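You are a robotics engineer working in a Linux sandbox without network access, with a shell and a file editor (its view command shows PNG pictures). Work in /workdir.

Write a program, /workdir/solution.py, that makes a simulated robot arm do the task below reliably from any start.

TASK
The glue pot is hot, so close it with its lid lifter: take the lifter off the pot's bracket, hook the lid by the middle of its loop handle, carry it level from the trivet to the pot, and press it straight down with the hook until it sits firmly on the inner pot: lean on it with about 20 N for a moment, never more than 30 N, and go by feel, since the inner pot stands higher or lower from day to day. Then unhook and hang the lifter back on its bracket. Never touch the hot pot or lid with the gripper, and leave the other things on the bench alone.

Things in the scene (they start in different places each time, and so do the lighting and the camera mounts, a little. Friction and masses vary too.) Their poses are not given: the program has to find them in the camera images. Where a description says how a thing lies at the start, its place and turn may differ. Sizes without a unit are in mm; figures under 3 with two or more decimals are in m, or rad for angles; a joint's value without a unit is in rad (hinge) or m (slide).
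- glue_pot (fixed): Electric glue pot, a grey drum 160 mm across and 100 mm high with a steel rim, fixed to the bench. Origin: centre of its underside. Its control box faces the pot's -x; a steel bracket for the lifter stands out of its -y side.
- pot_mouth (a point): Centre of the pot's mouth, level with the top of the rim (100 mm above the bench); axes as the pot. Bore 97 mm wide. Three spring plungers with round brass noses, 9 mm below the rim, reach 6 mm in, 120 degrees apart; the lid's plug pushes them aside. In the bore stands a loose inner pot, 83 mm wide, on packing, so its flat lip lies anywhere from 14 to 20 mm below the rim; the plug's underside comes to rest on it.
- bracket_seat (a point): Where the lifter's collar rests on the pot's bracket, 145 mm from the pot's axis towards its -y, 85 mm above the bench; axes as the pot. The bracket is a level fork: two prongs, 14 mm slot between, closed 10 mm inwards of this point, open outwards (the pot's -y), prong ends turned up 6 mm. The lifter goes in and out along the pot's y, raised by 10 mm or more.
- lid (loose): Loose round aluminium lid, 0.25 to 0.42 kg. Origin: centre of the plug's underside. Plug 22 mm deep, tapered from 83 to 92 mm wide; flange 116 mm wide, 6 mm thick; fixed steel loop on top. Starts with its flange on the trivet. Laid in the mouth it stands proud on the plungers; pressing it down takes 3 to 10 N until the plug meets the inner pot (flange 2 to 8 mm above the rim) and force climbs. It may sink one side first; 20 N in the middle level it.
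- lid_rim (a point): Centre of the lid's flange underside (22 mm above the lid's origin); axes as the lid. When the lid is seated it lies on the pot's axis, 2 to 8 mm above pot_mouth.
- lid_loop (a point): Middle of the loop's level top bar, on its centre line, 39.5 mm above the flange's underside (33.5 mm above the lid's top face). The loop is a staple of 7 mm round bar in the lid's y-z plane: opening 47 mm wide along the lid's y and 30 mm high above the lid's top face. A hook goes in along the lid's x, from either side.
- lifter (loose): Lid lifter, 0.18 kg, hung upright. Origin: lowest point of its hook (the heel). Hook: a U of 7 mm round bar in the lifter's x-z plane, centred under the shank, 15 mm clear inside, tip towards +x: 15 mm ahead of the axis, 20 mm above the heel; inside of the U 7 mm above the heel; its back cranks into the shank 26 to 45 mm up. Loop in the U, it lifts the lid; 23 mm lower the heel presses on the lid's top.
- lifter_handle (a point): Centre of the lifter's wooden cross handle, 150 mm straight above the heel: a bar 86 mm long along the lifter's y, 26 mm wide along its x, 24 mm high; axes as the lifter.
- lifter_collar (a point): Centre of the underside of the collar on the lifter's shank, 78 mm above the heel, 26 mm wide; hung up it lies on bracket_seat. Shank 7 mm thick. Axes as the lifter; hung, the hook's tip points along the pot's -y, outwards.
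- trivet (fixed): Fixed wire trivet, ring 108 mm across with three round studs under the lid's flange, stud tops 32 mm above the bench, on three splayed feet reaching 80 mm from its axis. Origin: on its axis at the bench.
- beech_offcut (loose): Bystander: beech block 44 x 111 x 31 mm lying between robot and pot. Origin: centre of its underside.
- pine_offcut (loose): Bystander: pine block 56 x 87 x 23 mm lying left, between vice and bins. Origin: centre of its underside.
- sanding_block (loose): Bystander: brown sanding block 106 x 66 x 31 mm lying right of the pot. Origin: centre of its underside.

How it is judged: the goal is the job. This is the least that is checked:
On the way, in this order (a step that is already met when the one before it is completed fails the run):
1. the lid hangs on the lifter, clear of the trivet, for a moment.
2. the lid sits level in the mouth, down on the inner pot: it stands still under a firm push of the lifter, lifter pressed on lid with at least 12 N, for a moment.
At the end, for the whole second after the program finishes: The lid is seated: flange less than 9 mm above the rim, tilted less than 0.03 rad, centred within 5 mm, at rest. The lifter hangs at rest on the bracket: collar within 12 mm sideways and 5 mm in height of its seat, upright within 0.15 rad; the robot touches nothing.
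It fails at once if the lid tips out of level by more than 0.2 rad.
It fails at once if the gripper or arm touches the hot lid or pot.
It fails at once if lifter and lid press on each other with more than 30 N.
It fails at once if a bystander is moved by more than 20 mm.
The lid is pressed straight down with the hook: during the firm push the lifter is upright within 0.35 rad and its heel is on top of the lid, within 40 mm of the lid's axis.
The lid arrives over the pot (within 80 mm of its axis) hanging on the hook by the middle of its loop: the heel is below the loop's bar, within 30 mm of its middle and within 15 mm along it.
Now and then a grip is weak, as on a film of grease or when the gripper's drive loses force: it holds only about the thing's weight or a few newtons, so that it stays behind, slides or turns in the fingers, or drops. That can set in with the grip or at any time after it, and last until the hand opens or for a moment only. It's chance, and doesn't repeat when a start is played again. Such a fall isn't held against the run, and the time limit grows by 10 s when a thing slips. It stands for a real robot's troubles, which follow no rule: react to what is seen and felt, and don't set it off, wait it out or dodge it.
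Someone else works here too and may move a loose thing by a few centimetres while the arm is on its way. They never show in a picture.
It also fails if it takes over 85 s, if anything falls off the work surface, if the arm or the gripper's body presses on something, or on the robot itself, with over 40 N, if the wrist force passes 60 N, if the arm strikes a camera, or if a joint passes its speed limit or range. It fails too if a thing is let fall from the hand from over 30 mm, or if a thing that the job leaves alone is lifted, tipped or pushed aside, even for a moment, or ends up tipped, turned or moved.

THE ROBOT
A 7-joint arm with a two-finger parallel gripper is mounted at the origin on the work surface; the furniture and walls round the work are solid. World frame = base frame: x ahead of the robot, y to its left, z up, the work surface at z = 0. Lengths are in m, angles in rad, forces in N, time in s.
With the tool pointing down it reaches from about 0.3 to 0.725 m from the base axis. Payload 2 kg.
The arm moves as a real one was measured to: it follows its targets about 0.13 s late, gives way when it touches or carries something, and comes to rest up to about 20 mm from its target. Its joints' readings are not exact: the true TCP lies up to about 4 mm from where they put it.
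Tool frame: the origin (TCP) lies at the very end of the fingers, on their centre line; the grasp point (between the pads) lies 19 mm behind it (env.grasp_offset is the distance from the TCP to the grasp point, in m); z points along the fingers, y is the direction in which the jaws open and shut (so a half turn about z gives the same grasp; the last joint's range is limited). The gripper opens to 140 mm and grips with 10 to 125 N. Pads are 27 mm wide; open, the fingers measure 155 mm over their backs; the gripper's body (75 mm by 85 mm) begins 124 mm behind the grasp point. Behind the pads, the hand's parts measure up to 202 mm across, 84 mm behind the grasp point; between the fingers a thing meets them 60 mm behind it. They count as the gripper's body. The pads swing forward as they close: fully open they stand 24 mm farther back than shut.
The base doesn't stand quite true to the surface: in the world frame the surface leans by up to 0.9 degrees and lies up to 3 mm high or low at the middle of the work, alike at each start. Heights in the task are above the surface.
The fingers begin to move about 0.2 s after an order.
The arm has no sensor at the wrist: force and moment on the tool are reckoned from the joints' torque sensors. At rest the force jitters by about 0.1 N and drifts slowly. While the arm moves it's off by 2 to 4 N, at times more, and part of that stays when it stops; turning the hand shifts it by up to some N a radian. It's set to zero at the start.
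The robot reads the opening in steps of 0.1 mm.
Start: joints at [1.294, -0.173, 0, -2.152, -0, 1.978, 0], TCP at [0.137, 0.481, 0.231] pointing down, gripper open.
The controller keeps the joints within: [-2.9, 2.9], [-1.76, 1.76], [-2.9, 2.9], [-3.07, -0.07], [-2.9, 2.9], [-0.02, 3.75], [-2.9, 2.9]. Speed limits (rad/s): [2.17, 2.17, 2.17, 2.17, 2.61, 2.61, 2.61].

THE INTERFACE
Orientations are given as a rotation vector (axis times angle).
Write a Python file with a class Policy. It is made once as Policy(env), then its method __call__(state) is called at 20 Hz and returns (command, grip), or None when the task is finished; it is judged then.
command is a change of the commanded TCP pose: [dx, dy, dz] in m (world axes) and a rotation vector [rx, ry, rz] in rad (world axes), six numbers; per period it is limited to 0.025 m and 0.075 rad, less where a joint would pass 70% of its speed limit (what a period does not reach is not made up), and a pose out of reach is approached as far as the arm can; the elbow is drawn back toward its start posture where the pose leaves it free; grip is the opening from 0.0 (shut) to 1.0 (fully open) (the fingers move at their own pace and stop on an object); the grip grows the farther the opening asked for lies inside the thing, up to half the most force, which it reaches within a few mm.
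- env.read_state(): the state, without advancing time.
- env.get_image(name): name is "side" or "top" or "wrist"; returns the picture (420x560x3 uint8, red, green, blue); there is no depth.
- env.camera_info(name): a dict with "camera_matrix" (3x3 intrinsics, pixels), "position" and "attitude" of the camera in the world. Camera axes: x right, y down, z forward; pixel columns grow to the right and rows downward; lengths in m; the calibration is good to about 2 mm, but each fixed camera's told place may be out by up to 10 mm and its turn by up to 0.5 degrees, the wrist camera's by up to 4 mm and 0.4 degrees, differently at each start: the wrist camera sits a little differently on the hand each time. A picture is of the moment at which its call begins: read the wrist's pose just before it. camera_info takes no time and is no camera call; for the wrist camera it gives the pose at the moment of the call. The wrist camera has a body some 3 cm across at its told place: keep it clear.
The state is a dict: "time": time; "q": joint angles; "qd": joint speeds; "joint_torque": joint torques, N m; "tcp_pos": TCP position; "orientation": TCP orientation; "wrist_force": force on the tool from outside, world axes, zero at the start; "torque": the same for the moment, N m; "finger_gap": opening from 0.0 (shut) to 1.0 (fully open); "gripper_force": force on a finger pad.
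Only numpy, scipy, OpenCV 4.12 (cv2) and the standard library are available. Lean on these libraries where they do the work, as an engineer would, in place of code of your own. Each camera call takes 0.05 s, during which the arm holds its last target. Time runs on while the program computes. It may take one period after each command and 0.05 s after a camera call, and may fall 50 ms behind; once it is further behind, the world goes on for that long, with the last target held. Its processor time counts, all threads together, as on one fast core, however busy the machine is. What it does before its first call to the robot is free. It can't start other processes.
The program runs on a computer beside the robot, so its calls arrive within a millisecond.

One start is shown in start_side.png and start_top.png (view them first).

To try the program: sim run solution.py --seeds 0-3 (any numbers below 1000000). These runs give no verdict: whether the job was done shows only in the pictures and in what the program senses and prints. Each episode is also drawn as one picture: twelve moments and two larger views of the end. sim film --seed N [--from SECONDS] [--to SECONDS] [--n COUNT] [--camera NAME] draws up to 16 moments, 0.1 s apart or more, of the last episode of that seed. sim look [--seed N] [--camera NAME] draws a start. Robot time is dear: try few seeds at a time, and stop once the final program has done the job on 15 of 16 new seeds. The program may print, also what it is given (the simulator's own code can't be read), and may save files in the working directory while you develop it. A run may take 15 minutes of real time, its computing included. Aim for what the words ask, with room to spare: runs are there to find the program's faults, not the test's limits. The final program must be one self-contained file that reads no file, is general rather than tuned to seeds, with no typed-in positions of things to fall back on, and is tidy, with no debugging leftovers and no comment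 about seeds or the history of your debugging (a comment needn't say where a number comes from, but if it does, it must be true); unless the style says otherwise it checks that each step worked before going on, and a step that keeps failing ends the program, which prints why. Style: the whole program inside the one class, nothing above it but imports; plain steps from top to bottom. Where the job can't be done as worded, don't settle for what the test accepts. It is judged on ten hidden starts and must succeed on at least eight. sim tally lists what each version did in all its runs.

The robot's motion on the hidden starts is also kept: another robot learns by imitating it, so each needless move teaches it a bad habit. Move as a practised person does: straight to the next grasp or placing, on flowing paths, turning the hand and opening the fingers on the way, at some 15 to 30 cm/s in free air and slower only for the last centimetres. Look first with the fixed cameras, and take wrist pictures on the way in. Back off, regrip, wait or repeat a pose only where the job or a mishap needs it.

View /workdir/start_side.png

View /workdir/start_top.png

```bash
cd /workdir; ls -la; sim --help; sim run --help; sim look --help; sim film --help; nproc; python3 -c "import cv2,scipy,sys;print(cv2.__version__,scipy.__version__,sys.version)"; python3 -c "import matplotlib"
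```

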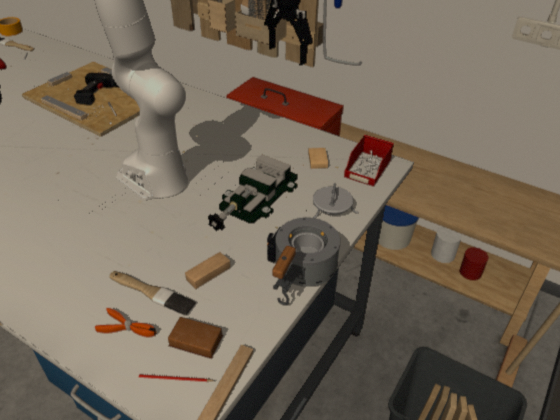

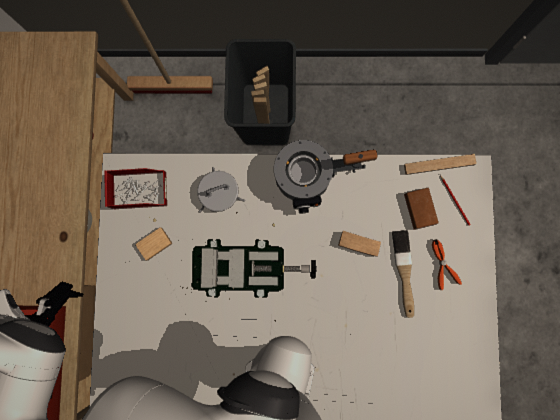

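```text
total 620
drwxr-xr-x  3 agent agent   4096 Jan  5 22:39 .
drwxr-xr-x 23 root  root    4096 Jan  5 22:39 ..
drwxr-xr-x  2 agent agent   4096 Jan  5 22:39 pics
-rw-r--r--  1 agent agent 318143 Jan  1  1970 start_side.png
-rw-r--r--  1 agent agent 299107 Jan  1  1970 start_top.png
usage: sim [-h] {run,look,film,tally} ...

positional arguments:
  {run,look,film,tally}

options:
  -h, --help            show this help message and exit
usage: sim run [-h] [--seeds SEEDS] [--film] program

positional arguments:
  program

options:
  -h, --help     show this help message and exit
  --seeds SEEDS
  --film
usage: sim look [-h] [--seed SEED] [--camera CAMERA]

options:
  -h, --help       show this help message and exit
  --seed SEED
  --camera CAMERA
usage: sim film [-h] [--seed SEED] [--from START] [--to STOP] [--n N]
                [--camera CAMERA]

options:
  -h, --help       show this help message and exit
  --seed SEED
  --from START
  --to STOP
  --n N
  --camera CAMERA
4
4.12.0 1.16.1 3.13.15 (main, Aug  5 2026, 12:25:43) [GCC 15.3.0]
Traceback (most recent call last):
  File "<string>", line 1, in <module>
    import matplotlib
ModuleNotFoundError: No module named 'matplotlib'
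```

```bash
cd /workdir; sim tally; for s in 0 1 2 3 4 5 6 7; do sim look --seed $s --camera top; done; sim look --seed 0 --camera wrist; sim look --seed 0; ls -la pics
```

```text
no runs yet
picture: /workdir/pics/look_1.png
picture: /workdir/pics/look_2.png
picture: /workdir/pics/look_3.png
picture: /workdir/pics/look_4.png
picture: /workdir/pics/look_5.png
picture: /workdir/pics/look_6.png
picture: /workdir/pics/look_7.png
picture: /workdir/pics/look_8.png
picture: /workdir/pics/look_9.png
picture: /workdir/pics/look_10.png
total 3048
drwxr-xr-x 2 agent agent   4096 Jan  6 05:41 .
drwxr-xr-x 3 agent agent   4096 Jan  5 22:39 ..
-rw-r--r-- 1 agent agent 301006 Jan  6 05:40 look_1.png
-rw-r--r-- 1 agent agent 321486 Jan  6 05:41 look_10.png
-rw-r--r-- 1 agent agent 296904 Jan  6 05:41 look_2.png
-rw-r--r-- 1 agent agent 306106 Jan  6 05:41 look_3.png
-rw-r--r-- 1 agent agent 302061 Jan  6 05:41 look_4.png
-rw-r--r-- 1 agent agent 300323 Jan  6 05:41 look_5.png
-rw-r--r-- 1 agent agent 301849 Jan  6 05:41 look_6.png
-rw-r--r-- 1 agent agent 292135 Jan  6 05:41 look_7.png
-rw-r--r-- 1 agent agent 297232 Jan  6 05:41 look_8.png
-rw-r--r-- 1 agent agent 372831 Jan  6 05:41 look_9.png
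```

```bash
cd /workdir; python3 -c "
import cv2,numpy as np
ims=[cv2.resize(cv2.imread(f'pics/look_{i}.png')[110:290,140:440],None,fx=2.5,fy=2.5,interpolation=cv2.INTER_CUBIC) for i in range(1,9)]
cv2.imwrite('m.png',np.vstack([np.hstack(ims[i:i+2]) for i in range(0,8,2)]))"
```

View /workdir/m.png

View /workdir/pics/look_9.png

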